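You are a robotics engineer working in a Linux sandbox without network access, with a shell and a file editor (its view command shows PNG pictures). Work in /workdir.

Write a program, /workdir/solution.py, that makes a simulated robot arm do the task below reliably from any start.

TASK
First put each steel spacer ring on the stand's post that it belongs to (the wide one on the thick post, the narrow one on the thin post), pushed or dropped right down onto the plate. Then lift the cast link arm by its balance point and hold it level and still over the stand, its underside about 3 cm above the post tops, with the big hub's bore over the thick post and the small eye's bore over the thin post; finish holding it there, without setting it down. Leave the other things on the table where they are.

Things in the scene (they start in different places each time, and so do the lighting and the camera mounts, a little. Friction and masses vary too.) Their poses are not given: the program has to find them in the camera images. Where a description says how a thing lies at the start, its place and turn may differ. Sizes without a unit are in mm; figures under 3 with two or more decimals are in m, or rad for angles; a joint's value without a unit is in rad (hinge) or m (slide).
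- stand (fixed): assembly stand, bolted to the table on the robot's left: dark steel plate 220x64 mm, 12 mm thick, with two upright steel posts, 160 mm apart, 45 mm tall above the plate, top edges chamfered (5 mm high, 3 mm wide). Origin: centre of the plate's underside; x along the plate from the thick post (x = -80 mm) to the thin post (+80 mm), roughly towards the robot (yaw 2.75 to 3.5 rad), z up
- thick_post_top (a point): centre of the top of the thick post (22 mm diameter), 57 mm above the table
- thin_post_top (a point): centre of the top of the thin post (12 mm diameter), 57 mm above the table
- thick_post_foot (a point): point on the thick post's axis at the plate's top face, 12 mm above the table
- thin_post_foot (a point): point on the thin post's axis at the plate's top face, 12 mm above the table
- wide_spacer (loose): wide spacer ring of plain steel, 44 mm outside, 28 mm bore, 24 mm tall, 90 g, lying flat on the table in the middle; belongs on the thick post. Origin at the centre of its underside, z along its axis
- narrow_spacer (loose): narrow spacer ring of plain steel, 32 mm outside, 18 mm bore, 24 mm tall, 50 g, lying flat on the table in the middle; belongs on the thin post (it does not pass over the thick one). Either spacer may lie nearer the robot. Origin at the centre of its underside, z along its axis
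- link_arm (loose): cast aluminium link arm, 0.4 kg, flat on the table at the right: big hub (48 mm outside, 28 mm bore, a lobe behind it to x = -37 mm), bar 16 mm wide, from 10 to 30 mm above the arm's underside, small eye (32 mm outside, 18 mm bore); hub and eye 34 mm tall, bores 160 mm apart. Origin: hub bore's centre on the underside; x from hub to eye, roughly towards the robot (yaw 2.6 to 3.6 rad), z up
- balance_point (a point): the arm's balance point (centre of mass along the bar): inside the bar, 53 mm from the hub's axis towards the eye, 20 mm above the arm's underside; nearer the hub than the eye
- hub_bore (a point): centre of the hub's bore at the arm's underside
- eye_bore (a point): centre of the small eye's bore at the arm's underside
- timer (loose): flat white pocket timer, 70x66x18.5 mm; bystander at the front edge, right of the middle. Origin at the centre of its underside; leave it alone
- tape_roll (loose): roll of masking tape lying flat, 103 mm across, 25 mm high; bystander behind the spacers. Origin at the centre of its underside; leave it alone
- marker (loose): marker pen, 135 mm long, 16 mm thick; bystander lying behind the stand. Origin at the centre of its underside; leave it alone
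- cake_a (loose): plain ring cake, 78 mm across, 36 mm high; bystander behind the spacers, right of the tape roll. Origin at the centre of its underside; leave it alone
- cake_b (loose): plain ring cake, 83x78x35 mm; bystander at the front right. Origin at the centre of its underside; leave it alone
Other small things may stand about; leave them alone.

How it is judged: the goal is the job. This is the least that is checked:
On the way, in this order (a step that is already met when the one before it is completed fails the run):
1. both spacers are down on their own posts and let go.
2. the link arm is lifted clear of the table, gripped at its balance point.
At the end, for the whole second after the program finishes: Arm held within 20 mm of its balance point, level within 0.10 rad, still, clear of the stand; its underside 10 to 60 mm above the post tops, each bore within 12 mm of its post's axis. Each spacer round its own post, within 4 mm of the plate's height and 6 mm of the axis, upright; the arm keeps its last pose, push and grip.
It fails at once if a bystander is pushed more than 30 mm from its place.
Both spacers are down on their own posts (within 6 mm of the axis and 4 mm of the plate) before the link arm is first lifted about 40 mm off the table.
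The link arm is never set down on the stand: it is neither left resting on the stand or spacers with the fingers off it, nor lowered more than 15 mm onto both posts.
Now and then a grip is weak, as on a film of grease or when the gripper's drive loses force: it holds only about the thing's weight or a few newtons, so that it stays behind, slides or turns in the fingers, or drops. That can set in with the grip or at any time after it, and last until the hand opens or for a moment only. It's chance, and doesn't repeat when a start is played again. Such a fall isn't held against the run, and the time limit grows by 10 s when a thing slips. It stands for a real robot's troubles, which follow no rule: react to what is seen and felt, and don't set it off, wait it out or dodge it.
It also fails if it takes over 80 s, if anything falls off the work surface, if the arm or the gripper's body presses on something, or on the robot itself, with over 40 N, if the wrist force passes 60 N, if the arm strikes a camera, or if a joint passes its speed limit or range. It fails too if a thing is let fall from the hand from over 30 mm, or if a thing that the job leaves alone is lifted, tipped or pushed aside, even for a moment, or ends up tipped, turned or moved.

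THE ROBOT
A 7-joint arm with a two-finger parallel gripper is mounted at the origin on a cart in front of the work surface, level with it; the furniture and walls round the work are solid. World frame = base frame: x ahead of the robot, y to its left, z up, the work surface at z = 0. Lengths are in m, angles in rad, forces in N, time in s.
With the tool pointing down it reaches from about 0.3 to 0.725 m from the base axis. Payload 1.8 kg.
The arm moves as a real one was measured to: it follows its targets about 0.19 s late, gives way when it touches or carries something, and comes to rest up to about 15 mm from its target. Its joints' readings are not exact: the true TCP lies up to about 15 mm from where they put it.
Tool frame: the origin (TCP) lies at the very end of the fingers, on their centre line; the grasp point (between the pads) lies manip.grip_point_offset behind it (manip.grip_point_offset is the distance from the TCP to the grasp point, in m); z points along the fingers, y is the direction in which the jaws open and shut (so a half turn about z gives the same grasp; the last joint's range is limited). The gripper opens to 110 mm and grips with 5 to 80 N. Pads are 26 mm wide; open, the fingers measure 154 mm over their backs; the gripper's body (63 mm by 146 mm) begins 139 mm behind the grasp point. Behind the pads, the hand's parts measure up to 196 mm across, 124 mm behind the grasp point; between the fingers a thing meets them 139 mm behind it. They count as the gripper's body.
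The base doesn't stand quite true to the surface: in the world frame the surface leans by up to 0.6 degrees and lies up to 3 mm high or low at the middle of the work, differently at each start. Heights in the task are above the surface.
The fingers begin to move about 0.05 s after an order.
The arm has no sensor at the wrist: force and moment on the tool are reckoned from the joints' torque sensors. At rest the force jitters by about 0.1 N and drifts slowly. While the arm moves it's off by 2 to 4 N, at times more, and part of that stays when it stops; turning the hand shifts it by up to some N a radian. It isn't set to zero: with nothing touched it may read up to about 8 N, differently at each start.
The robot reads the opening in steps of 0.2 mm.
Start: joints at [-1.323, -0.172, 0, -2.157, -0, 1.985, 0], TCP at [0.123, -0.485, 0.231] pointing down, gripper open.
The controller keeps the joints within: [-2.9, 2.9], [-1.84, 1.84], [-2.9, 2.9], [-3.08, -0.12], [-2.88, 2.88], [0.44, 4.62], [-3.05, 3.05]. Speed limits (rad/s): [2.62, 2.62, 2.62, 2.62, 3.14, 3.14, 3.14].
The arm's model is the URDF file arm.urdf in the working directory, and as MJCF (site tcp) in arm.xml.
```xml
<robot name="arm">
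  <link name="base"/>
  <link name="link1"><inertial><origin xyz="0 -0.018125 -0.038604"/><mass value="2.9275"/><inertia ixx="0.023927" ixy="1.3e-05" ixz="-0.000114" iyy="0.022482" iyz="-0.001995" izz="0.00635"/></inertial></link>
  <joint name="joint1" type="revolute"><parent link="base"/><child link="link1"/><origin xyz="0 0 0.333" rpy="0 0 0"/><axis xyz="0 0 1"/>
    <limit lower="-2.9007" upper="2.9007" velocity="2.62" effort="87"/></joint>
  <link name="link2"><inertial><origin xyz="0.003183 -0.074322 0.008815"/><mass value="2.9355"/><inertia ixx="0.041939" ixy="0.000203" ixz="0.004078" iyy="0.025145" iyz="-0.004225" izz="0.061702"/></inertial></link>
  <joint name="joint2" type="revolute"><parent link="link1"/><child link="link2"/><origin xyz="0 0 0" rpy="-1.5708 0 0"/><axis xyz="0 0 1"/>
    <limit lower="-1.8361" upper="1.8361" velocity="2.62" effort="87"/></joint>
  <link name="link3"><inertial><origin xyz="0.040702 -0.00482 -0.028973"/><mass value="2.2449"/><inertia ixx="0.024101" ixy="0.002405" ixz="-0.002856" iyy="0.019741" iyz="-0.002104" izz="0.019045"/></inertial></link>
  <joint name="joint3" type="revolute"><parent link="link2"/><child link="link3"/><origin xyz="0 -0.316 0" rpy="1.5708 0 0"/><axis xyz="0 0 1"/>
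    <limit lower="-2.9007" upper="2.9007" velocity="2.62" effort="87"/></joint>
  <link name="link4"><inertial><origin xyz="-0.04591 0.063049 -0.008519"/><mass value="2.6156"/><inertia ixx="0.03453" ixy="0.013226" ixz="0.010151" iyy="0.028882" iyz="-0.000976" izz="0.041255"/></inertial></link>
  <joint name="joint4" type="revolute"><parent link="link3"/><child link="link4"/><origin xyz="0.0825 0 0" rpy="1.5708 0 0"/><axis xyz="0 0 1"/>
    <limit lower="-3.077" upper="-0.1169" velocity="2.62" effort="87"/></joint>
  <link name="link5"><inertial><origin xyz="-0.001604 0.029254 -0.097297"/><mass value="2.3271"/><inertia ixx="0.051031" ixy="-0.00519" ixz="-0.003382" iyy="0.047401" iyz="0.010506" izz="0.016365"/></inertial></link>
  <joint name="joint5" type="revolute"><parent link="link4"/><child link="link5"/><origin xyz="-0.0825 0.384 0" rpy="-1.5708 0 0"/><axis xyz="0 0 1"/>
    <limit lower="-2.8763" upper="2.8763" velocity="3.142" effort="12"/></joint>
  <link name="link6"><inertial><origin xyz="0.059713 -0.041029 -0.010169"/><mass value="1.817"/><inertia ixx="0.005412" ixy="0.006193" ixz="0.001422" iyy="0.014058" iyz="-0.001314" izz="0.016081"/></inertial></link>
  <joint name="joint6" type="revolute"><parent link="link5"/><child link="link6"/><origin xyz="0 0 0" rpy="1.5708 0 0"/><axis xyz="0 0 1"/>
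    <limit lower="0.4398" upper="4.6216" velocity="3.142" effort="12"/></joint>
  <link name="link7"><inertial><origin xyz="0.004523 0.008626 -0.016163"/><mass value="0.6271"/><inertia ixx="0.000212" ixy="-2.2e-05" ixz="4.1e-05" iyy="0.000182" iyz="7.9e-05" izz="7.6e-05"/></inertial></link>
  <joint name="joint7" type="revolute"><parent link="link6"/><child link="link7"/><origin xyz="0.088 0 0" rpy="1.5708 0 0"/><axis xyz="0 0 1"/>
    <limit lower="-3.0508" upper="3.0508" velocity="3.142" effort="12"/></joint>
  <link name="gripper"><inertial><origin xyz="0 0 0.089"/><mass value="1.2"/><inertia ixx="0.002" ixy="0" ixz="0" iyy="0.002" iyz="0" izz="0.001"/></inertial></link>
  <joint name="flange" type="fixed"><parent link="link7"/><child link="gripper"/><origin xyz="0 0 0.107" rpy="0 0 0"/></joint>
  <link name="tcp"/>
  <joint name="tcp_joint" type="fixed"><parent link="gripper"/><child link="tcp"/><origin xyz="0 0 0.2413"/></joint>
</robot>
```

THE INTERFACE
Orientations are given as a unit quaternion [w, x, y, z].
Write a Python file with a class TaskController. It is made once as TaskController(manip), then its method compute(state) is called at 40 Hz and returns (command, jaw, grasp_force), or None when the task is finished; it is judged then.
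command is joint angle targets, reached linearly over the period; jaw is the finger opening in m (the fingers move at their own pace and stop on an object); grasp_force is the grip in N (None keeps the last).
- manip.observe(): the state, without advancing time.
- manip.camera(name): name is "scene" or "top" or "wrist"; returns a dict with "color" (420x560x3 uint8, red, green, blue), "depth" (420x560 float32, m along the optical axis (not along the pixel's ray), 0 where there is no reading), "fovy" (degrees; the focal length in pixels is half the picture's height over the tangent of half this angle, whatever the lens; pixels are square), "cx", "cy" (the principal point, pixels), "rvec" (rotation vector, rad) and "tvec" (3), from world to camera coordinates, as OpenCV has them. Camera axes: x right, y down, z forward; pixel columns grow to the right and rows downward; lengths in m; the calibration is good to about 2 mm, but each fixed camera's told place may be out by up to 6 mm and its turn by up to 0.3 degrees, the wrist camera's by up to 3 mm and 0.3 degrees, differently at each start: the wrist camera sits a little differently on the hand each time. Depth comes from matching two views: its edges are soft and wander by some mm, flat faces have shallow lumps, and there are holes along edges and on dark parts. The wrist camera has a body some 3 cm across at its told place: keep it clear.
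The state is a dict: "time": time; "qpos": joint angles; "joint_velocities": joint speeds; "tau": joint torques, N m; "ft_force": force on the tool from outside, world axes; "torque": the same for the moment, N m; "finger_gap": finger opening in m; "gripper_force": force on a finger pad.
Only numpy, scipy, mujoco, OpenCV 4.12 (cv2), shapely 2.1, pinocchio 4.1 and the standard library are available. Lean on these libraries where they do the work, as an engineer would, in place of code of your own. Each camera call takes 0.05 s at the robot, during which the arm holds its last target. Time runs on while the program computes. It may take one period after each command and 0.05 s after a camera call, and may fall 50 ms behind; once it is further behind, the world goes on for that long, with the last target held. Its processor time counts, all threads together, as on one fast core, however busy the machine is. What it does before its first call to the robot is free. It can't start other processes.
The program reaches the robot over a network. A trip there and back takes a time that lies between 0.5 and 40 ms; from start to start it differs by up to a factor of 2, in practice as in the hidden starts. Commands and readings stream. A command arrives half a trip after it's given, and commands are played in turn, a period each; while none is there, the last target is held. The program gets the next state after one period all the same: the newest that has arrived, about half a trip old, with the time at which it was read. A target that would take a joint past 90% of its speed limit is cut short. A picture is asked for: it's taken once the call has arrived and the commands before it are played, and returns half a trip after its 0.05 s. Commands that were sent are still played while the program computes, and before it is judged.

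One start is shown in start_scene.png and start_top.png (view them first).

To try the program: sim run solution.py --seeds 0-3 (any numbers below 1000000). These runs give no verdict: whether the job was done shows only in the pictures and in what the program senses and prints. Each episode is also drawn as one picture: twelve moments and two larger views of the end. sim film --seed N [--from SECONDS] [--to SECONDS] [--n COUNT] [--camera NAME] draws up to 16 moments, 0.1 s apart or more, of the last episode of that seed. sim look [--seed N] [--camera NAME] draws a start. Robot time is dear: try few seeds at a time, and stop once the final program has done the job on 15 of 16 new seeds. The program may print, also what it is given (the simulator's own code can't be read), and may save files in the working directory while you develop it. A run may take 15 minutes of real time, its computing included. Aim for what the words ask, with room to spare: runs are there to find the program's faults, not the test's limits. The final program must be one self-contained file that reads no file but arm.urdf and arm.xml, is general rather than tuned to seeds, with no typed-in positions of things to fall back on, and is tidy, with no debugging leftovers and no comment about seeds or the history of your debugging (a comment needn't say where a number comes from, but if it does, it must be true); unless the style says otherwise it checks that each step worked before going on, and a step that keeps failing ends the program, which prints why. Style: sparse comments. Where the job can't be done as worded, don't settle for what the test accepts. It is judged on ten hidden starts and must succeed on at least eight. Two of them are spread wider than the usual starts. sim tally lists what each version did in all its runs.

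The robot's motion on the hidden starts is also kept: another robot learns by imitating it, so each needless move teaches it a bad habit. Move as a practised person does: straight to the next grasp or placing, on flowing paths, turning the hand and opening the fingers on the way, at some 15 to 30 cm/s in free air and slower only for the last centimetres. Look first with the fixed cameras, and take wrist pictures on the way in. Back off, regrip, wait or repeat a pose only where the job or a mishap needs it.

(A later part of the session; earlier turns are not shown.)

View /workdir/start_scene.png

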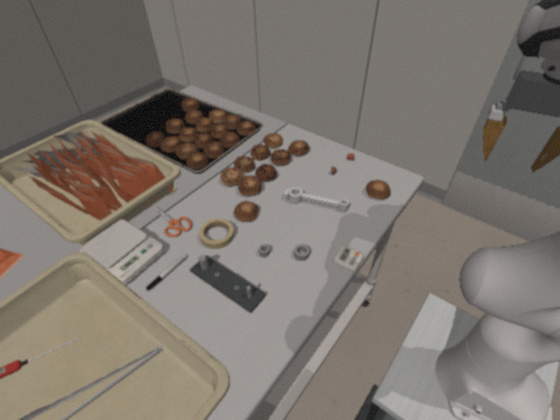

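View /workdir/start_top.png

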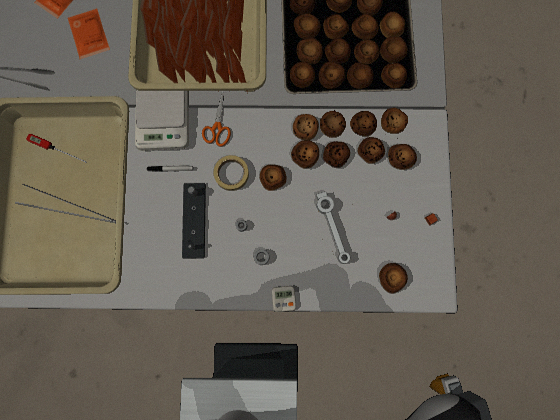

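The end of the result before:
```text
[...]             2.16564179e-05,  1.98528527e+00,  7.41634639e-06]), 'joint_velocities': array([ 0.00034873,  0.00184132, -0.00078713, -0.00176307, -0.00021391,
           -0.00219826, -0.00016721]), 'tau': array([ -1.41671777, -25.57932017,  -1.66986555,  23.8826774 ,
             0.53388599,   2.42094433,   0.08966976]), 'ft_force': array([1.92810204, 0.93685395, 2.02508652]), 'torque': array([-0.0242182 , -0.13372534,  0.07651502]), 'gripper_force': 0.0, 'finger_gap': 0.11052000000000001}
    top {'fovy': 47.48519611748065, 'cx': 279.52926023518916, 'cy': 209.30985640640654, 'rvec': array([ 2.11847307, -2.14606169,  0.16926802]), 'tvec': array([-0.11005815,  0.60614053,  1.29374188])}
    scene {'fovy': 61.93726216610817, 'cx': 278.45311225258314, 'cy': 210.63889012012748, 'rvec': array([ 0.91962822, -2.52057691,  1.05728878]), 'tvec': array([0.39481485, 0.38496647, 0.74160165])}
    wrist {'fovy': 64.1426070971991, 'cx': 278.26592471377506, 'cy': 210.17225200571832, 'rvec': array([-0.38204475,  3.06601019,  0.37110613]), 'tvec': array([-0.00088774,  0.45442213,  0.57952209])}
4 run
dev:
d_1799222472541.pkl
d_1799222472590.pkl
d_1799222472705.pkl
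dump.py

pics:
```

```bash
cd /workdir; ls -la dev pics; cat > dev/v.py <<'E'
import pickle,glob,cv2,numpy as np,mujoco
for i,f in enumerate(sorted(glob.glob('dev/d_*.pkl'))):
    d=pickle.load(open(f,'rb'))
    ims=[]
    for n in ('top','scene','wrist'):
        c=d[n]; R=cv2.Rodrigues(c['rvec'])[0]; p=-R.T@c['tvec']; print(n,p,R[2])
        f_=210/np.tan(np.radians(c['fovy'])/2)
        v,u=np.mgrid[:420,:560]; z=c['depth']
        P=np.stack([(u-c['cx'])/f_*z,(v-c['cy'])/f_*z,z],-1)@R+p
        h=cv2.applyColorMap(np.clip((P[...,2]+.01)/.08*255,0,255).astype('u1'),cv2.COLORMAP_JET); h[z==0]=0
        ims.append(np.vstack([c['color'][...,::-1],h]))
    cv2.imwrite(f'dev/v{i}.png',np.hstack(ims))
    m=mujoco.MjModel.from_xml_path('arm.xml');dd=mujoco.MjData(m);dd.qpos[:]=d['st']['qpos'];mujoco.mj_forward(m,dd)
    Rt=dd.site_xmat[0].reshape(3,3);pt=dd.site_xpos[0];print(d['st']['time'],pt,Rt,Rt.T@(p-pt),Rt.T@R.T,sep='\n')
E
python dev/v.py
```

View /workdir/dev/v0.png

```text
dev:
total 24144
drwxr-xr-x 2 agent agent    4096 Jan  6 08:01 .
drwxr-xr-x 4 agent agent    4096 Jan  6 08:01 ..
-rw-r--r-- 1 agent agent 8233988 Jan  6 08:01 d_1799222472541.pkl
-rw-r--r-- 1 agent agent 8233988 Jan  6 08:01 d_1799222472590.pkl
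-rw-r--r-- 1 agent agent 8233988 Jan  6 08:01 d_1799222472705.pkl
-rw-r--r-- 1 agent agent     625 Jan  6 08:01 dump.py

pics:
total 8
drwxr-xr-x 2 agent agent 4096 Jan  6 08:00 .
drwxr-xr-x 4 agent agent 4096 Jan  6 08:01 ..
top [ 0.38392716 -0.1253111   1.37483972] [ 0.16430971  0.00552307 -0.98639334]
scene [0.14216347 0.45429042 0.79212418] [ 0.45269888 -0.5490121  -0.7026019 ]
wrist [ 0.14133866 -0.56206249  0.45437348] [-0.05849694  0.23129332 -0.97112384]
0.35
[ 0.1228538  -0.48532859  0.23215994]
[[ 2.45401280e-01 -9.69421425e-01  5.59399630e-04]
 [-9.69418768e-01 -2.45401918e-01 -2.26946038e-03]
 [ 2.33734126e-03  1.46359832e-05 -9.99997268e-01]]
[ 0.07944288  0.00091427 -0.22202844]
[[-5.66617749e-06 -9.70563552e-01 -2.40845159e-01]
 [ 9.99999998e-01  1.05028394e-05 -6.58508176e-05]
 [ 6.64419615e-05 -2.40845159e-01  9.70563550e-01]]
top [ 0.37991245 -0.13052245  1.3834461 ] [ 0.16894376  0.00956032 -0.98557933]
scene [0.13909682 0.43939006 0.79566178] [ 0.44360221 -0.54823812 -0.70897958]
wrist [ 0.14130589 -0.56207094  0.45437532] [-0.05847964  0.23130293 -0.97112259]
0.3583
[ 0.12283549 -0.48533053  0.23214604]
[[ 2.45335934e-01 -9.69437951e-01  5.80991823e-04]
 [-9.69435355e-01 -2.45336622e-01 -2.24388341e-03]
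 [ 2.31784431e-03 -1.27287805e-05 -9.99997314e-01]]
[ 0.07944141  0.0009185  -0.22204575]
[[ 1.51797848e-05 -9.70566990e-01 -2.40831304e-01]
 [ 9.99999999e-01  2.61457540e-05 -4.23384369e-05]
 [ 4.73890053e-05 -2.40831303e-01  9.70566990e-01]]
top [ 0.39653531 -0.11029056  1.36288775] [ 0.171443    0.00367314 -0.98518719]
scene [0.14529723 0.44081031 0.79048534] [ 0.43129329 -0.56098323 -0.70660025]
wrist [ 0.14130859 -0.56207187  0.45436982] [-0.05847553  0.23130365 -0.97112267]
0.3417
[ 0.12280555 -0.4853325   0.23214147]
[[ 2.45277701e-01 -9.69452685e-01  5.83613500e-04]
 [-9.69450108e-01 -2.45278395e-01 -2.23534676e-03]
 [ 2.31021070e-03 -1.75034573e-05 -9.99997331e-01]]
[ 0.07944677  0.00088079 -0.22204542]
[[ 6.47852480e-05 -9.70568901e-01 -2.40823596e-01]
 [ 9.99999997e-01  7.35799624e-05 -2.75271010e-05]
 [ 4.44367393e-05 -2.40823593e-01  9.70568903e-01]]
```

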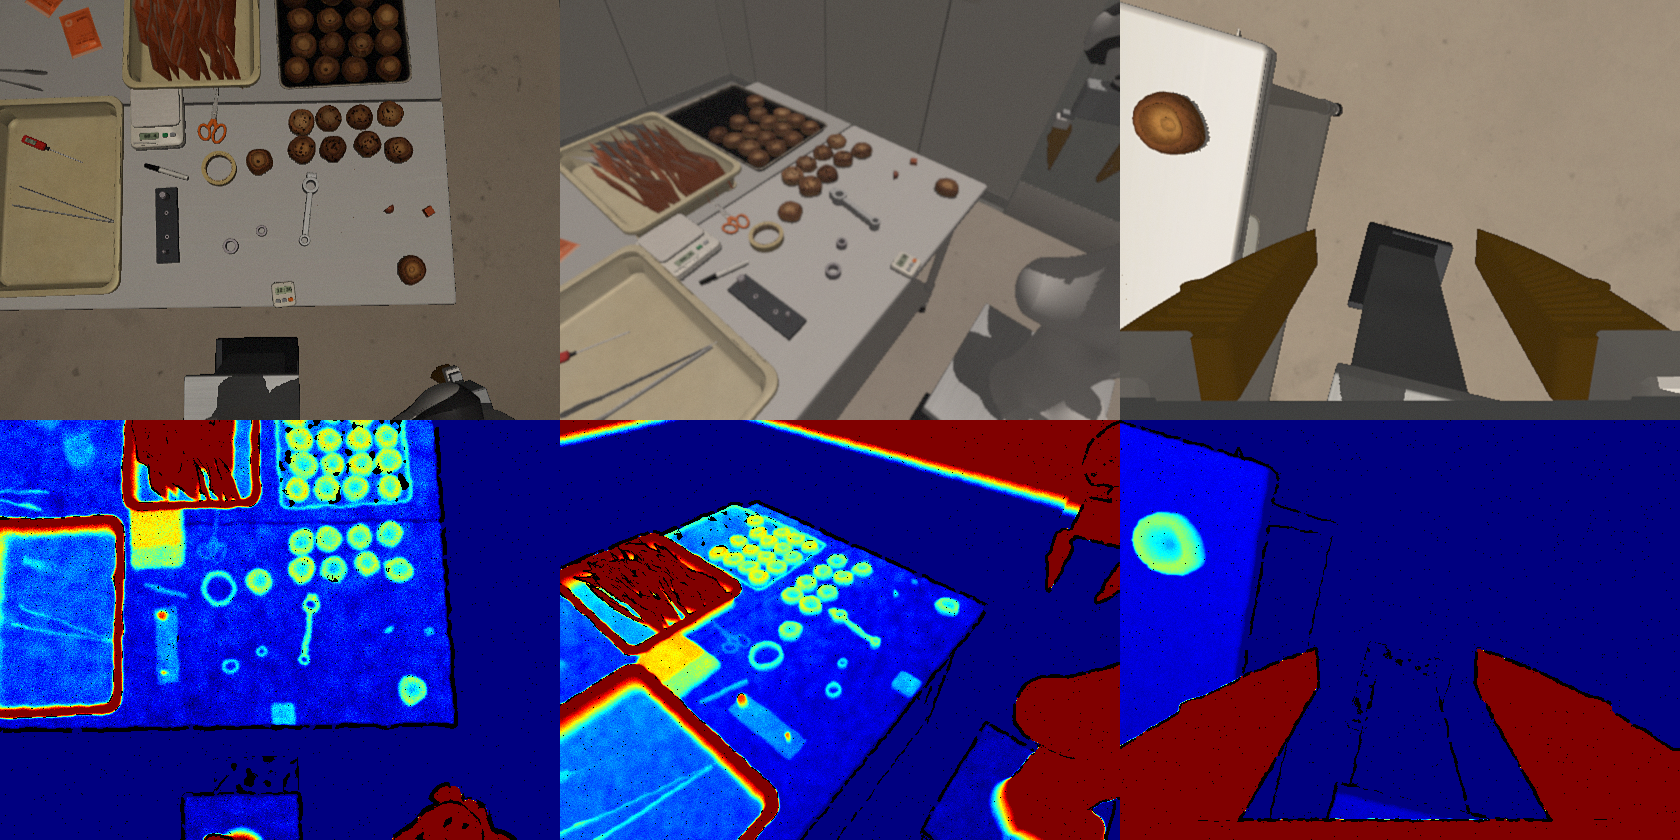

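```bash
cd /workdir; cat > dev/v2.py <<'E'
import pickle,glob,cv2,numpy as np
from scipy import ndimage
rows=[]
for i,f in enumerate(sorted(glob.glob('dev/d_*.pkl'))[:2]):
    d=pickle.load(open(f,'rb')); ims=[]
    for n in ('top','scene'):
        c=d[n]; R=cv2.Rodrigues(c['rvec'])[0]; p=-R.T@c['tvec']
        f_=210/np.tan(np.radians(c['fovy'])/2)
        v,u=np.mgrid[:420,:560]; z=c['depth']
        P=np.stack([(u-c['cx'])/f_*z,(v-c['cy'])/f_*z,z],-1)@R+p
        h=cv2.applyColorMap(np.clip((P[...,2]+.01)/.07*255,0,255).astype('u1'),cv2.COLORMAP_JET); h[z==0]=0
        sl=np.s_[150:290,140:370] if n=='top' else np.s_[185:345,140:370]
        ims.append(np.hstack([cv2.resize(a[sl],None,fx=4,fy=4,interpolation=0) for a in (c['color'][...,::-1],h)]))
        m=(abs(P[...,2])<.008)&(P[...,0]>.35)&(P[...,0]<.6)&(abs(P[...,1])<.3)&(z>0)
        A=np.c_[P[m][:,:2]-[.5,0],np.ones(m.sum())];k=np.linalg.lstsq(A,P[m][:,2])[0];print(n,k,(A@k-P[m][:,2]).std(), (d[n+'2']['depth']-z)[m&(d[n+'2']['depth']>0)].std())
    cv2.imwrite(f'dev/v{i}.png',np.vstack(ims))
E
python dev/v2.py
```

View /workdir/dev/v1.png

```text
top [ 0.00898458  0.0003759  -0.00125793] 0.0031554811842527688 0.00418636
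scene [ 0.01122009 -0.00058276 -0.00163359] 0.002164934368457768 0.0025995153
top [0.00116532 0.00834457 0.00187892] 0.002943652027797854 0.004109024
scene [ 0.00389023  0.00962867 -0.004677  ] 0.003799472731888686 0.0024683622
```

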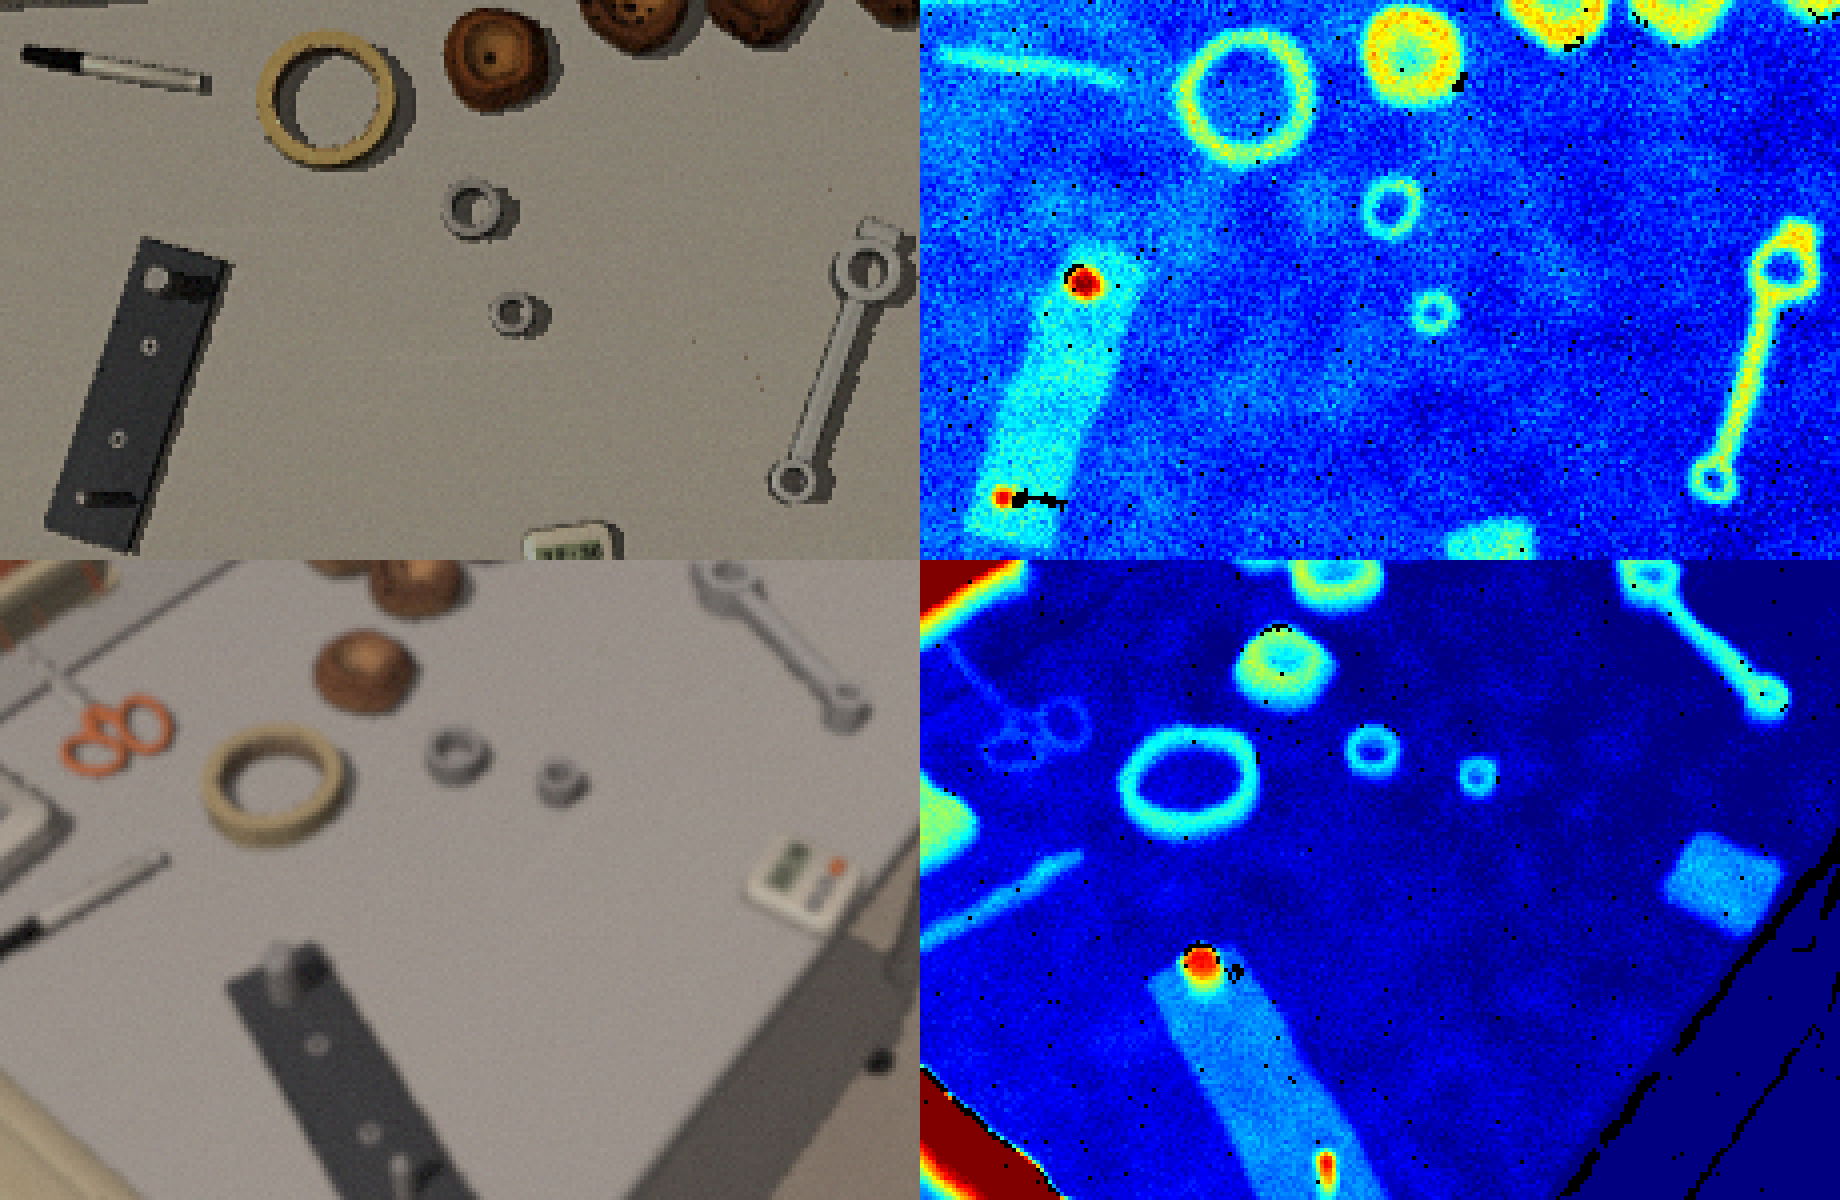

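```bash
cd /workdir; cat > dev/base.py <<'E'
import numpy as np, cv2, mujoco
from scipy.spatial.transform import Rotation
DT=.025
CELL=.002
X0,Y0,NX,NY=.22,-.50,310,470
def cloud(c):
    R=cv2.Rodrigues(np.asarray(c['rvec'],float))[0]; p=-R.T@c['tvec']
    z=c['depth']; f=z.shape[0]/2/np.tan(np.radians(c['fovy'])/2)
    v,u=np.nonzero(z>0); d=z[v,u]
    return np.stack([(u-c['cx'])/f*d,(v-c['cy'])/f*d,d],-1)@R+p
def plane(P):
    P=P[(P[:,0]>.33)&(P[:,0]<.68)&(abs(P[:,1])<.3)&(abs(P[:,2])<.03)][::3]
    A=np.c_[P[:,:2],np.ones(len(P))];k=np.array([0,0,np.median(P[:,2])])
    for tol in (.01,.006,.005):
        m=abs(A@k-P[:,2])<tol;k=np.linalg.lstsq(A[m],P[m,2])[0]
    return k
def hmap(P,k):
    i=np.rint((P[:,0]-X0)/CELL).astype(int);j=np.rint((P[:,1]-Y0)/CELL).astype(int)
    h=P[:,2]-P[:,:2]@k[:2]-k[2]
    m=(i>=0)&(i<NX)&(j>=0)&(j<NY);n=i[m]*NY+j[m]
    s,w=[cv2.GaussianBlur(np.bincount(n,a,NX*NY).reshape(NX,NY).astype('f4'),(0,0),.9) for a in (np.clip(h[m],-.005,.07),None)]
    return s/(w+1e-3)
def ringh(x,y,ro,ri,h): r=np.hypot(x,y);return h*((r<ro)&(r>ri))
def link(x,y):
    h=np.maximum(ringh(x,y,.024,.014,.034),ringh(x-.16,y,.016,.009,.034))
    h=np.maximum(h,.03*((x>.02)&(x<.148)&(abs(y)<.008)))
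    return np.maximum(h,.034*((x>-.037)&(x<-.02)&(abs(y)<.011)))
def stand(x,y):
    return .012*((abs(x)<.11)&(abs(y)<.032))+.045*((np.hypot(x+.08,y)<.010)|(np.hypot(x-.08,y)<.005))
def match(H,shape,reach,yaws,c=0):
    n=int(reach/CELL);x,y=np.mgrid[-n:n+1,-n:n+1]*CELL;out=[]
    for a in yaws:
        T=shape(x*np.cos(a)+y*np.sin(a)+c,y*np.cos(a)-x*np.sin(a)).astype('f4')
        M=cv2.dilate((T>0).astype('u1'),cv2.getStructuringElement(cv2.MORPH_ELLIPSE,(11,11))).astype('f4')
        T=cv2.GaussianBlur(T,(0,0),1.5)*M
        S=(cv2.filter2D(H*H,-1,M)-2*cv2.filter2D(H,-1,T))/(T*T).sum()+1
        i,j=np.unravel_index(S.argmin(),S.shape)
        out.append((S[i,j],X0+i*CELL-c*np.cos(a),Y0+j*CELL-c*np.sin(a),a))
    return np.array(min(out))
def survey(cs):
    P=np.vstack([cloud(c) for c in cs]);k=plane(P);H=hmap(P,k)
    return dict(k=k,H=H,wide=match(H,lambda x,y:ringh(x,y,.022,.014,.024),.036,[0]),narrow=match(H,lambda x,y:ringh(x,y,.016,.009,.024),.03,[0]),
     link=match(H,link,.125,np.arange(2.3,3.9,.05),.07),stand=match(H,stand,.13,np.arange(2.5,3.8,.05)))
class Kin:
    def __init__(s):
        s.m=mujoco.MjModel.from_xml_path('arm.xml');s.d=mujoco.MjData(s.m)
    def fk(s,q):
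        s.d.qpos[:]=q;mujoco.mj_kinematics(s.m,s.d);return s.d.site_xpos[0].copy(),s.d.site_xmat[0].reshape(3,3).copy()
    def jac(s,q):
        s.fk(q);mujoco.mj_comPos(s.m,s.d);J=np.zeros((6,7));mujoco.mj_jacSite(s.m,s.d,J[:3],J[3:],0);return J
    def ik(s,q,p,yaw):
        R=Rotation.from_euler('xz',[np.pi,yaw]).as_matrix();q=q.copy();free=[0,1,3,4,5,6]
        for _ in range(4):
            pp,RR=s.fk(q);e=np.r_[p-pp,Rotation.from_matrix(R@RR.T).as_rotvec()]
            q[free]+=np.linalg.solve(s.jac(q)[:,free],e)
        return q
E
cat > dev/t1.py <<'E'
import sys,glob,pickle,time;sys.path.insert(0,'dev')
from base import *
np.set_printoptions(precision=3,suppress=True)
for f in sorted(glob.glob('dev/d_*.pkl')):
    d=pickle.load(open(f,'rb'));t=time.process_time();r=survey([d['top'],d['top2']]);print(time.process_time()-t,{k:v for k,v in r.items() if k!='H'})
E
python dev/t1.py
cat dev/base.py > dev/probe.py; cat >> dev/probe.py <<'E'
import pickle,os
class TaskController:
    def __init__(s,m):
        s.m=m;s.k=Kin();s.log=[];s.pics=[];s.g=s.run()
    def compute(s,st):
        s.st=st;c=next(s.g,None)
        if c is None:
            pickle.dump((s.log,s.pics),open('dev/p_%s.pkl'%os.urandom(2).hex(),'wb'));return None
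        s.log.append(dict(st,cmd=c[0],x=s.x.copy()));return c
    def pic(s,n='wrist'):
        a=s.m.observe();c=s.m.camera(n);s.pics.append(dict(c,name=n,before=a,after=s.m.observe(),i=len(s.log)));return c
    def go(s,x,T,pics=(),hold=0):
        x0=s.x.copy();n=int(T/DT)
        for i in range(1,n+1+int(hold/DT)):
            u=min(1,i/n);s.x=x0+(np.array(x)-x0)*u**3*(10-15*u+6*u*u);s.q=s.k.ik(s.q,s.x[:3],s.x[3])
            yield s.q,s.jaw,30
            if any(i==int(n*p) for p in pics): s.pic()
    def run(s):
        r=survey([s.pic('top'),s.pic('top')]);s.pic('scene');print({k:v for k,v in r.items() if k!='H'})
        s.q=s.st['qpos'].copy();p,R=s.k.fk(s.q);s.x=np.r_[p,np.arctan2(R[1,0],R[0,0])];s.jaw=.08
        w=r['wide'][1:3];n=r['narrow'][1:3];a=r['stand'][3];e=np.array([np.cos(a),np.sin(a)]);A=r['stand'][1:3]-.08*e;B=A+.16*e
        b=r['link'][3];L=r['link'][1:3]+.053*np.array([np.cos(b),np.sin(b)])
        yield from s.go([*L,.12,b-np.pi],2.5,(.7,),.8);s.pic()
        yield from s.go([*L,.06,b-np.pi],.8,(.5,),.8);s.pic()
        yield from s.go([*w,.12,0],1.8,(.6,.8),.8);s.pic()
        yield from s.go([*w,.05,0],.8,(.5,),.8);s.pic();s.pic()
        for d in ([.004,0],[.008,0],[.012,0],[.008,0],[.004,0],[0,0],[0,.004],[0,.008],[0,.012],[0,.008],[0,.004],[0,0]):
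            yield from s.go([*(w+d),.05,0],.2,(),.4)
        s.pic()
        yield from s.go([*n,.06,0],1.,(),.8);s.pic()
        yield from s.go([*n,.12,0],.8)
        yield from s.go([*A,.12,0],1.6,(.7,),.8);s.pic()
        yield from s.go([*A,.085,0],.6,(),.8);s.pic()
        yield from s.go([*B,.12,0],1.3,(.7,),.8);s.pic()
        s.jaw=.032
        yield from s.go([*B,.085,0],.6,(),.8);s.pic()
        yield from s.go([*B,.085,.8],1,(),.8);s.pic()
        yield from s.go([*B,.085,-.8],1.6,(),.8);s.pic();s.pic('top');s.pic('scene')
E
sim run dev/probe.py --seeds 0-1; ls dev pics
```

```text
1.262667485 {'k': array([ 0.011, -0.   , -0.007]), 'wide': array([0.112, 0.506, 0.026, 0.   ]), 'narrow': array([ 0.087,  0.548, -0.064,  0.   ]), 'link': array([ 0.079,  0.681, -0.21 ,  3.   ]), 'stand': array([0.093, 0.572, 0.212, 3.2  ])}
1.122427971 {'k': array([ 0.005,  0.01 , -0.   ]), 'wide': array([ 0.079,  0.64 , -0.054,  0.   ]), 'narrow': array([ 0.155,  0.562, -0.082,  0.   ]), 'link': array([ 0.09 ,  0.585, -0.339,  2.75 ]), 'stand': array([0.056, 0.512, 0.192, 2.8  ])}
1.09619111 {'k': array([ 0.015,  0.006, -0.002]), 'wide': array([ 0.286,  0.568, -0.33 ,  0.   ]), 'narrow': array([ 0.257,  0.5  , -0.278,  0.   ]), 'link': array([ 0.3  ,  0.57 , -0.329,  3.1  ]), 'stand': array([0.215, 0.58 , 0.188, 3.5  ])}
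seed 0: ran (34.04 s, 0.76 s of it while the program computed)
  peaks (forces smoothed over 0.04 s; joint_speed as a share of its limit): {'wrist_N': 2.31, 'joint_speed': 0.58}
  printed:
    {'k': array([0.00019804, 0.00532026, 0.00245757]), 'wide': array([ 0.10748851,  0.612     , -0.136     ,  0.        ]), 'narrow': array([ 0.0994215,  0.428    , -0.01     ,  0.       ]), 'link': array([ 0.09799892,  0.65958908, -0.26042634,  3.25      ]), 'stand': array([0.07055742, 0.566     , 0.122     , 2.75      ])}
seed 1: ran (34.12 s, 0.7 s of it while the program computed)
  peaks (forces smoothed over 0.04 s; joint_speed as a share of its limit): {'wrist_N': 2.28, 'joint_speed': 0.58}
  printed:
    {'k': array([-0.00688601,  0.00306696,  0.0024527 ]), 'wide': array([ 0.08524293,  0.464     , -0.134     ,  0.        ]), 'narrow': array([0.07516176, 0.602     , 0.016     , 0.        ]), 'link': array([ 0.09268749,  0.53393946, -0.34491065,  3.1       ]), 'stand': array([0.06249934, 0.556     , 0.176     , 3.45      ])}
seed 0 drawn, picture: /workdir/pics/film_6_0.png
seed 1 drawn, picture: /workdir/pics/film_6_1.png
2 run
dev:
base.py
d_1799222472541.pkl
d_1799222472590.pkl
d_1799222472705.pkl
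dump.py
p_e4e4.pkl
p_fd34.pkl
probe.py
t1.py
v.py
v0.png
v1.png
v2.png
v2.py

pics:
film_6_0.png
film_6_1.png
```

```bash
cd /workdir; cat > dev/t2.py <<'E'
import sys,glob,pickle,time;sys.path.insert(0,'dev')
from base import *
np.set_printoptions(precision=4,suppress=True)
S=[[d['top'],d['top2']] for d in [pickle.load(open(f,'rb')) for f in sorted(glob.glob('dev/d_*.pkl'))]]+[pickle.load(open(f,'rb'))[1][:2] for f in sorted(glob.glob('dev/p_*.pkl'))]
ims=[]
for cs in S:
    P=np.vstack([cloud(c) for c in cs]);k=plane(P);H=hmap(P,k);print(cs[0]['tvec'],k)
    ims.append(np.vstack([cs[0]['color'][:,40:510,::-1],cv2.applyColorMap(np.clip((H[::-1,::-1]+.01)/.07*255,0,255).astype('u1'),cv2.COLORMAP_JET)]))
cv2.imwrite('dev/v.png',np.hstack(ims))
E
python dev/t2.py
```

View /workdir/dev/v.png

View /workdir/pics/film_6_0.png

```text
[-0.1101  0.6061  1.2937] [ 0.0107 -0.0002 -0.007 ]
[-0.0991  0.6116  1.3006] [ 0.0051  0.0097 -0.    ]
[-0.1069  0.6241  1.2751] [ 0.0149  0.0058 -0.0019]
[-0.1111  0.5944  1.2865] [-0.0069  0.0031  0.0025]
[-0.1069  0.6241  1.2751] [0.0002 0.0053 0.0025]
```

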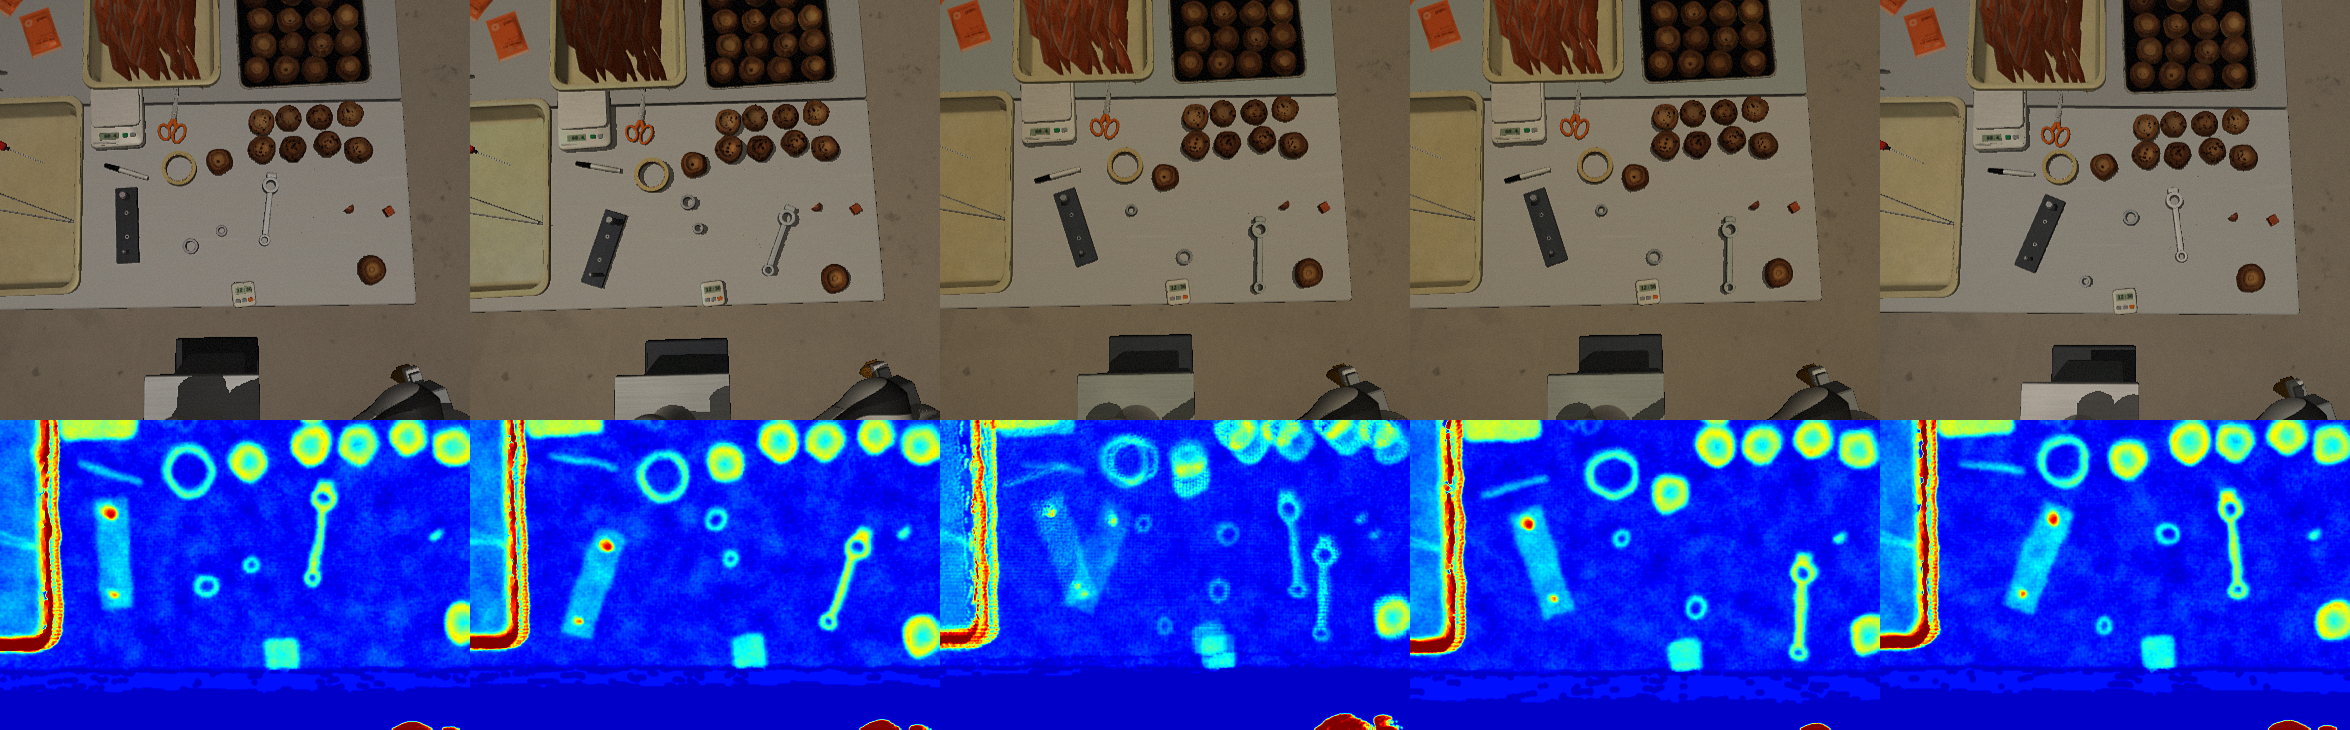

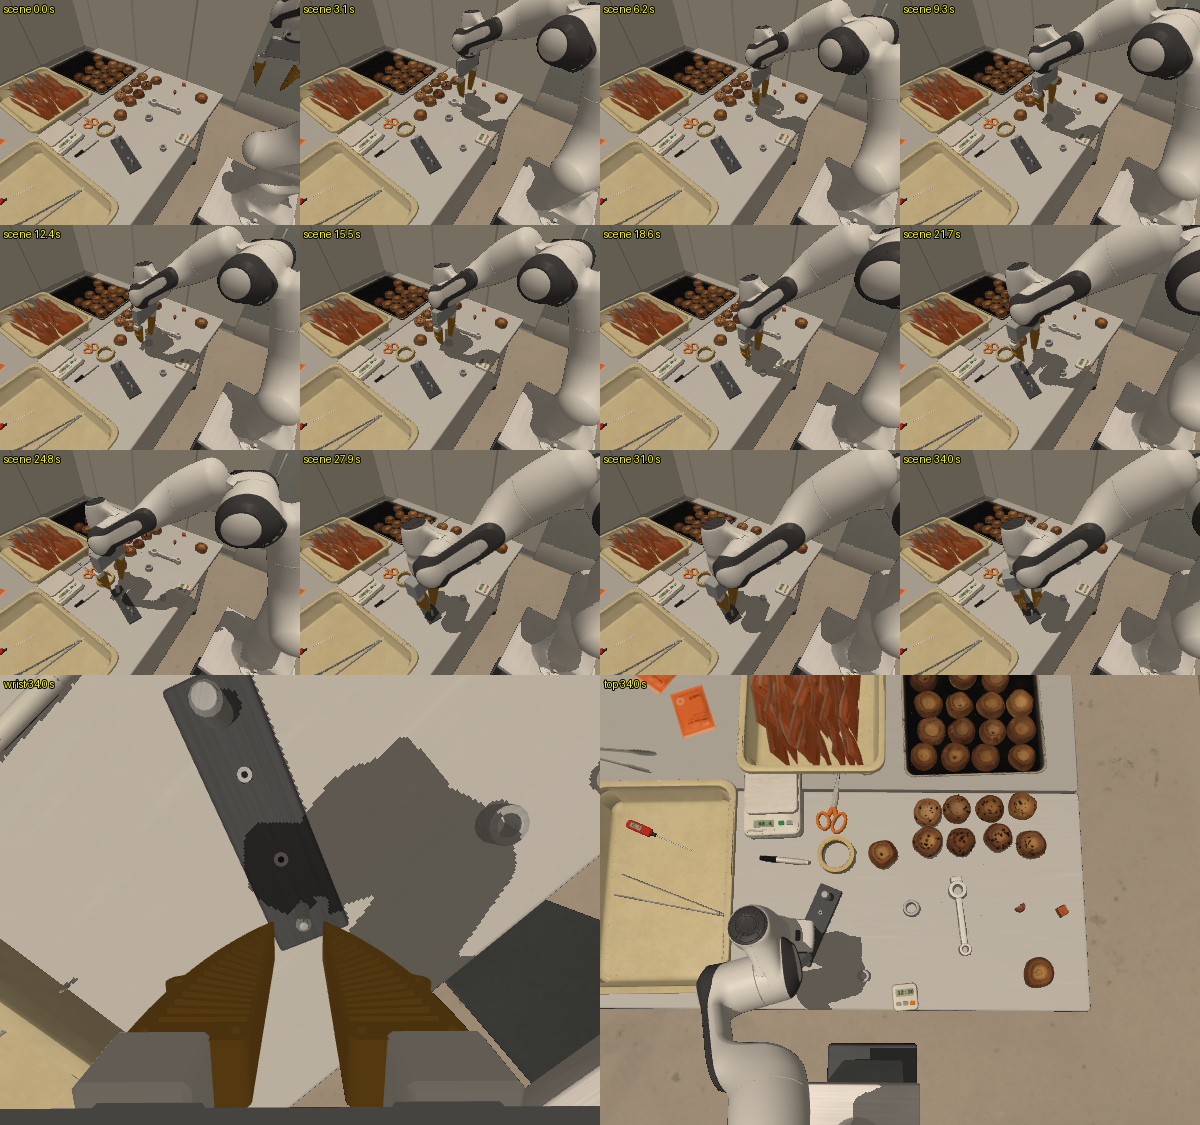

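```bash
cd /workdir; rm dev/d_1799222472705.pkl; cat > dev/plot.py <<'E'
import numpy as np,cv2
COL=[(0,0,255),(0,150,0),(255,0,0),(0,0,0),(200,0,200),(0,160,220),(160,160,0)]
def plot(t,panels,fn,W=1800,h=190):
    ims=[]
    for name,Y in panels:
        Y=np.array(Y,float).reshape(len(t),-1);im=np.full((h,W,3),255,'u1');lo,hi=Y.min(),Y.max()+1e-9
        fx=lambda t_:50+(t_-t[0])/(t[-1]-t[0])*(W-60);fy=lambda y:h-8-(y-lo)/(hi-lo)*(h-22)
        for s in range(int(t[0])+1,int(t[-1])+1):
            cv2.line(im,(int(fx(s)),0),(int(fx(s)),h),(225,)*3);cv2.putText(im,str(s),(int(fx(s)),h-2),0,.35,(90,)*3)
        for y in list(np.linspace(lo,hi,5))+[0]:
            cv2.line(im,(50,int(fy(y))),(W,int(fy(y))),(225 if y else 150,)*3);cv2.putText(im,'%.3g'%y,(0,int(fy(y))+4),0,.4,(0,)*3)
        for j in range(Y.shape[1]):cv2.polylines(im,[np.c_[fx(t),fy(Y[:,j])].astype('i4')],False,COL[j],1,cv2.LINE_AA)
        cv2.putText(im,name,(60,12),0,.5,(0,)*3);ims.append(im)
    cv2.imwrite(fn,np.vstack(ims))
E
cat > dev/t3.py <<'E'
import sys,glob,pickle,time;sys.path.insert(0,'dev')
from base import *;from plot import plot
np.set_printoptions(precision=4,suppress=True,linewidth=160)
k=Kin()
for n,f in enumerate(sorted(glob.glob('dev/p_*.pkl'))):
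    log,pics=pickle.load(open(f,'rb'));g=lambda n:np.array([l[n] for l in log]);t=g('time');q=g('qpos');c=g('cmd');qd=g('joint_velocities')
    p=np.array([k.fk(a)[0] for a in q]);x=g('x');e=(p-x[:,:3])*1e3
    plot(t,[('p',p),('err',np.clip(e,-15,15)),('qerr',np.clip(q-c,-.03,.03)),('qd',qd),('F',g('ft_force')),('M',g('torque')),('gap',g('finger_gap'))],f'dev/v{n}.png')
    for j in range(7):
        best=[]
        for d in range(0,5):
            E=c[:len(c)-d,j]-q[d:,j];v=qd[d:,j];acc=np.gradient(v,DT);m=abs(v)>.02
            A=np.c_[v,np.sign(v),acc,np.ones(len(v))][m]
            if m.sum()>10:
                s=np.linalg.lstsq(A,E[m])[0];best.append((np.std(A@s-E[m]),d,s))
        if best:print(j,min(best,key=lambda a:a[0]))
    ims=[]
    for c in pics:
        if c['name']!='wrist':continue
        R=cv2.Rodrigues(c['rvec'])[0]; pc=-R.T@c['tvec'];o=[]
        for w in('before','after'):
            pt,Rt=k.fk(c[w]['qpos']);o+=[c[w]['time'],Rt.T@(pc-pt)]
        print(*o,log[c['i']]['time'])
        f_=210/np.tan(np.radians(c['fovy'])/2);v,u=np.mgrid[:420,:560]; z=c['depth']
        P=np.stack([(u-c['cx'])/f_*z,(v-c['cy'])/f_*z,z],-1)@R+pc
        h=cv2.applyColorMap(np.clip((P[...,2]+.01)/.08*255,0,255).astype('u1'),cv2.COLORMAP_JET); h[z==0]=0
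        ims.append(np.vstack([c['color'][...,::-1],h]))
    cv2.imwrite(f'dev/w{n}.png',np.vstack([np.hstack([ims[i] for i in r]) for r in((1,3,6,8),(11,13,14,17))]))
E
python dev/t3.py
```

View /workdir/dev/v0.png

View /workdir/dev/w0.png

```text
0 (np.float64(0.0032993356954096973), 3, array([0.137 , 0.0076, 0.0126, 0.0031]))
1 (np.float64(0.009406416037209441), 4, array([ 0.1915,  0.011 ,  0.016 , -0.0066]))
2 (np.float64(0.0008334446010289265), 0, array([ 0.0654, -0.0014,  0.0106, -0.0047]))
3 (np.float64(0.011490573761949223), 4, array([ 0.2049,  0.0114,  0.0131, -0.0067]))
5 (np.float64(0.008543717946383278), 4, array([ 0.1109,  0.0274,  0.0051, -0.0021]))
6 (np.float64(0.005106541656094284), 3, array([0.16  , 0.0157, 0.0068, 0.0004]))
2.5917 [ 0.0836 -0.0053 -0.2203] 2.6667 [ 0.0707  0.0124 -0.2254] 2.5917
4.2167 [ 0.0794  0.0009 -0.222 ] 4.2833 [ 0.0794  0.0009 -0.222 ] 4.2167
4.6833 [ 0.0798  0.0011 -0.2207] 4.7583 [ 0.0787  0.0004 -0.2257] 4.6833
5.9583 [ 0.0794  0.0009 -0.222 ] 6.025 [ 0.0794  0.0009 -0.222 ] 5.9583
7.1 [ 0.0791 -0.0049 -0.2237] 7.175 [ 0.0801  0.0124 -0.2186] 7.1
7.525 [ 0.0792 -0.0016 -0.2227] 7.5917 [ 0.08    0.0083 -0.2201] 7.525
8.7667 [ 0.0794  0.0009 -0.222 ] 8.8417 [ 0.0794  0.0009 -0.222 ] 8.7667
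9.2417 [ 0.0789  0.0008 -0.221 ] 9.3083 [ 0.0807  0.0013 -0.2257] 9.2417
10.5083 [ 0.0794  0.0009 -0.222 ] 10.5833 [ 0.0794  0.0009 -0.222 ] 10.5083
10.5833 [ 0.0794  0.0009 -0.222 ] 10.65 [ 0.0794  0.0009 -0.222 ] 10.5083
17.85 [ 0.0794  0.0009 -0.222 ] 17.925 [ 0.0794  0.0009 -0.222 ] 17.85
19.725 [ 0.0794  0.0009 -0.222 ] 19.7917 [ 0.0794  0.0009 -0.222 ] 19.725
21.6917 [ 0.0803 -0.0043 -0.222 ] 21.7667 [ 0.0778  0.011  -0.2222] 21.6917
23.0667 [ 0.0794  0.0009 -0.222 ] 23.1333 [ 0.0794  0.0009 -0.222 ] 23.0667
24.5083 [ 0.0794  0.0009 -0.222 ] 24.5833 [ 0.0794  0.0009 -0.222 ] 24.5083
25.4833 [ 0.0758  0.002  -0.223 ] 25.55 [ 0.0903 -0.0023 -0.2191] 25.4833
26.75 [ 0.0794  0.0009 -0.222 ] 26.825 [ 0.0794  0.0009 -0.222 ] 26.75
28.2 [ 0.0794  0.0009 -0.222 ] 28.2667 [ 0.0794  0.0009 -0.222 ] 28.2
30.0667 [ 0.0794  0.0009 -0.222 ] 30.1417 [ 0.0794  0.0009 -0.222 ] 30.0667
Traceback (most recent call last):
  File "/workdir/dev/t3.py", line 23, in <module>
    print(*o,log[c['i']]['time'])
             ~~~^^^^^^^^
IndexError: list index out of range
```

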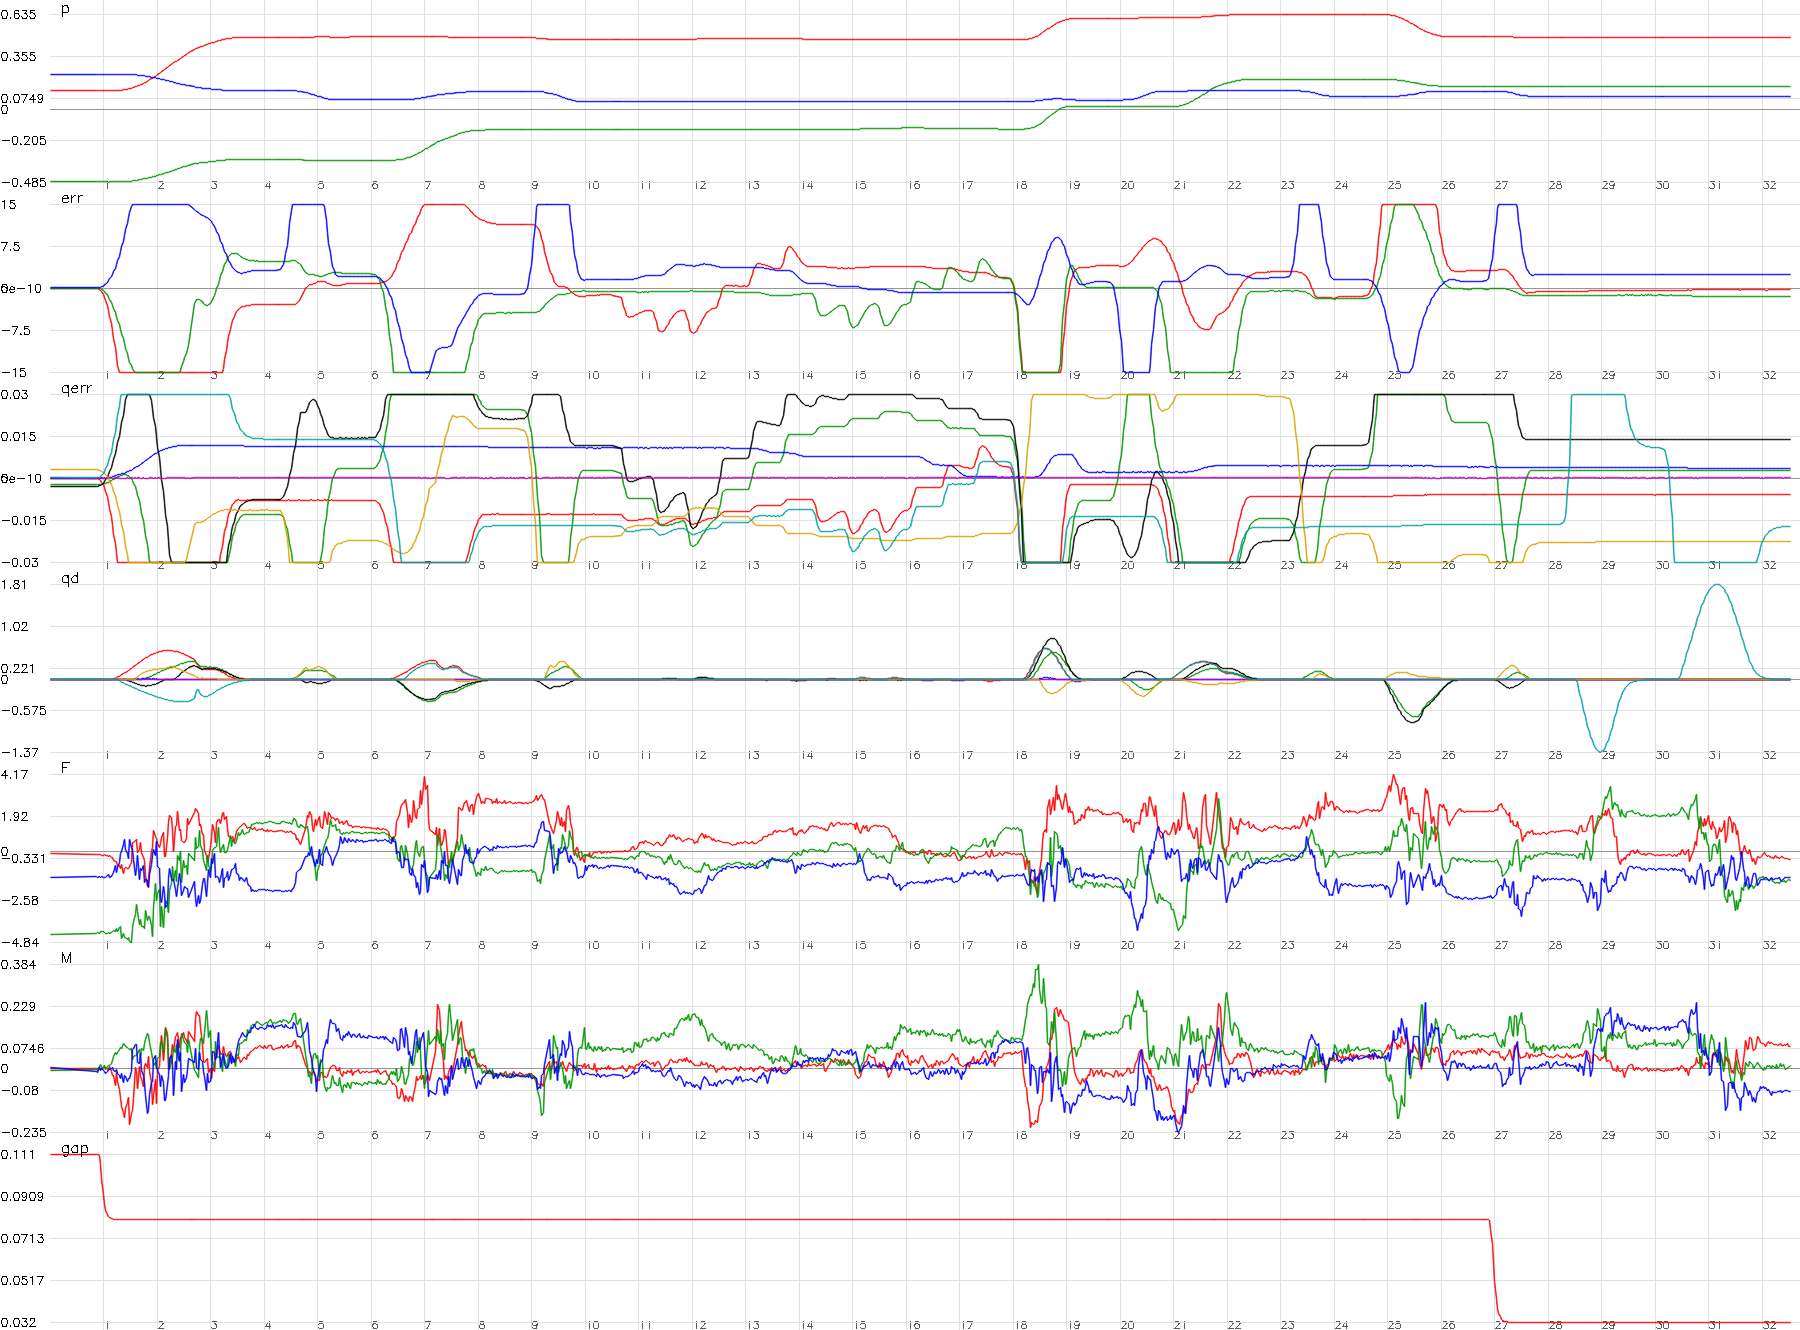

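```text
The path /workdir/dev/w0.png does not exist. Please provide a valid path.
```

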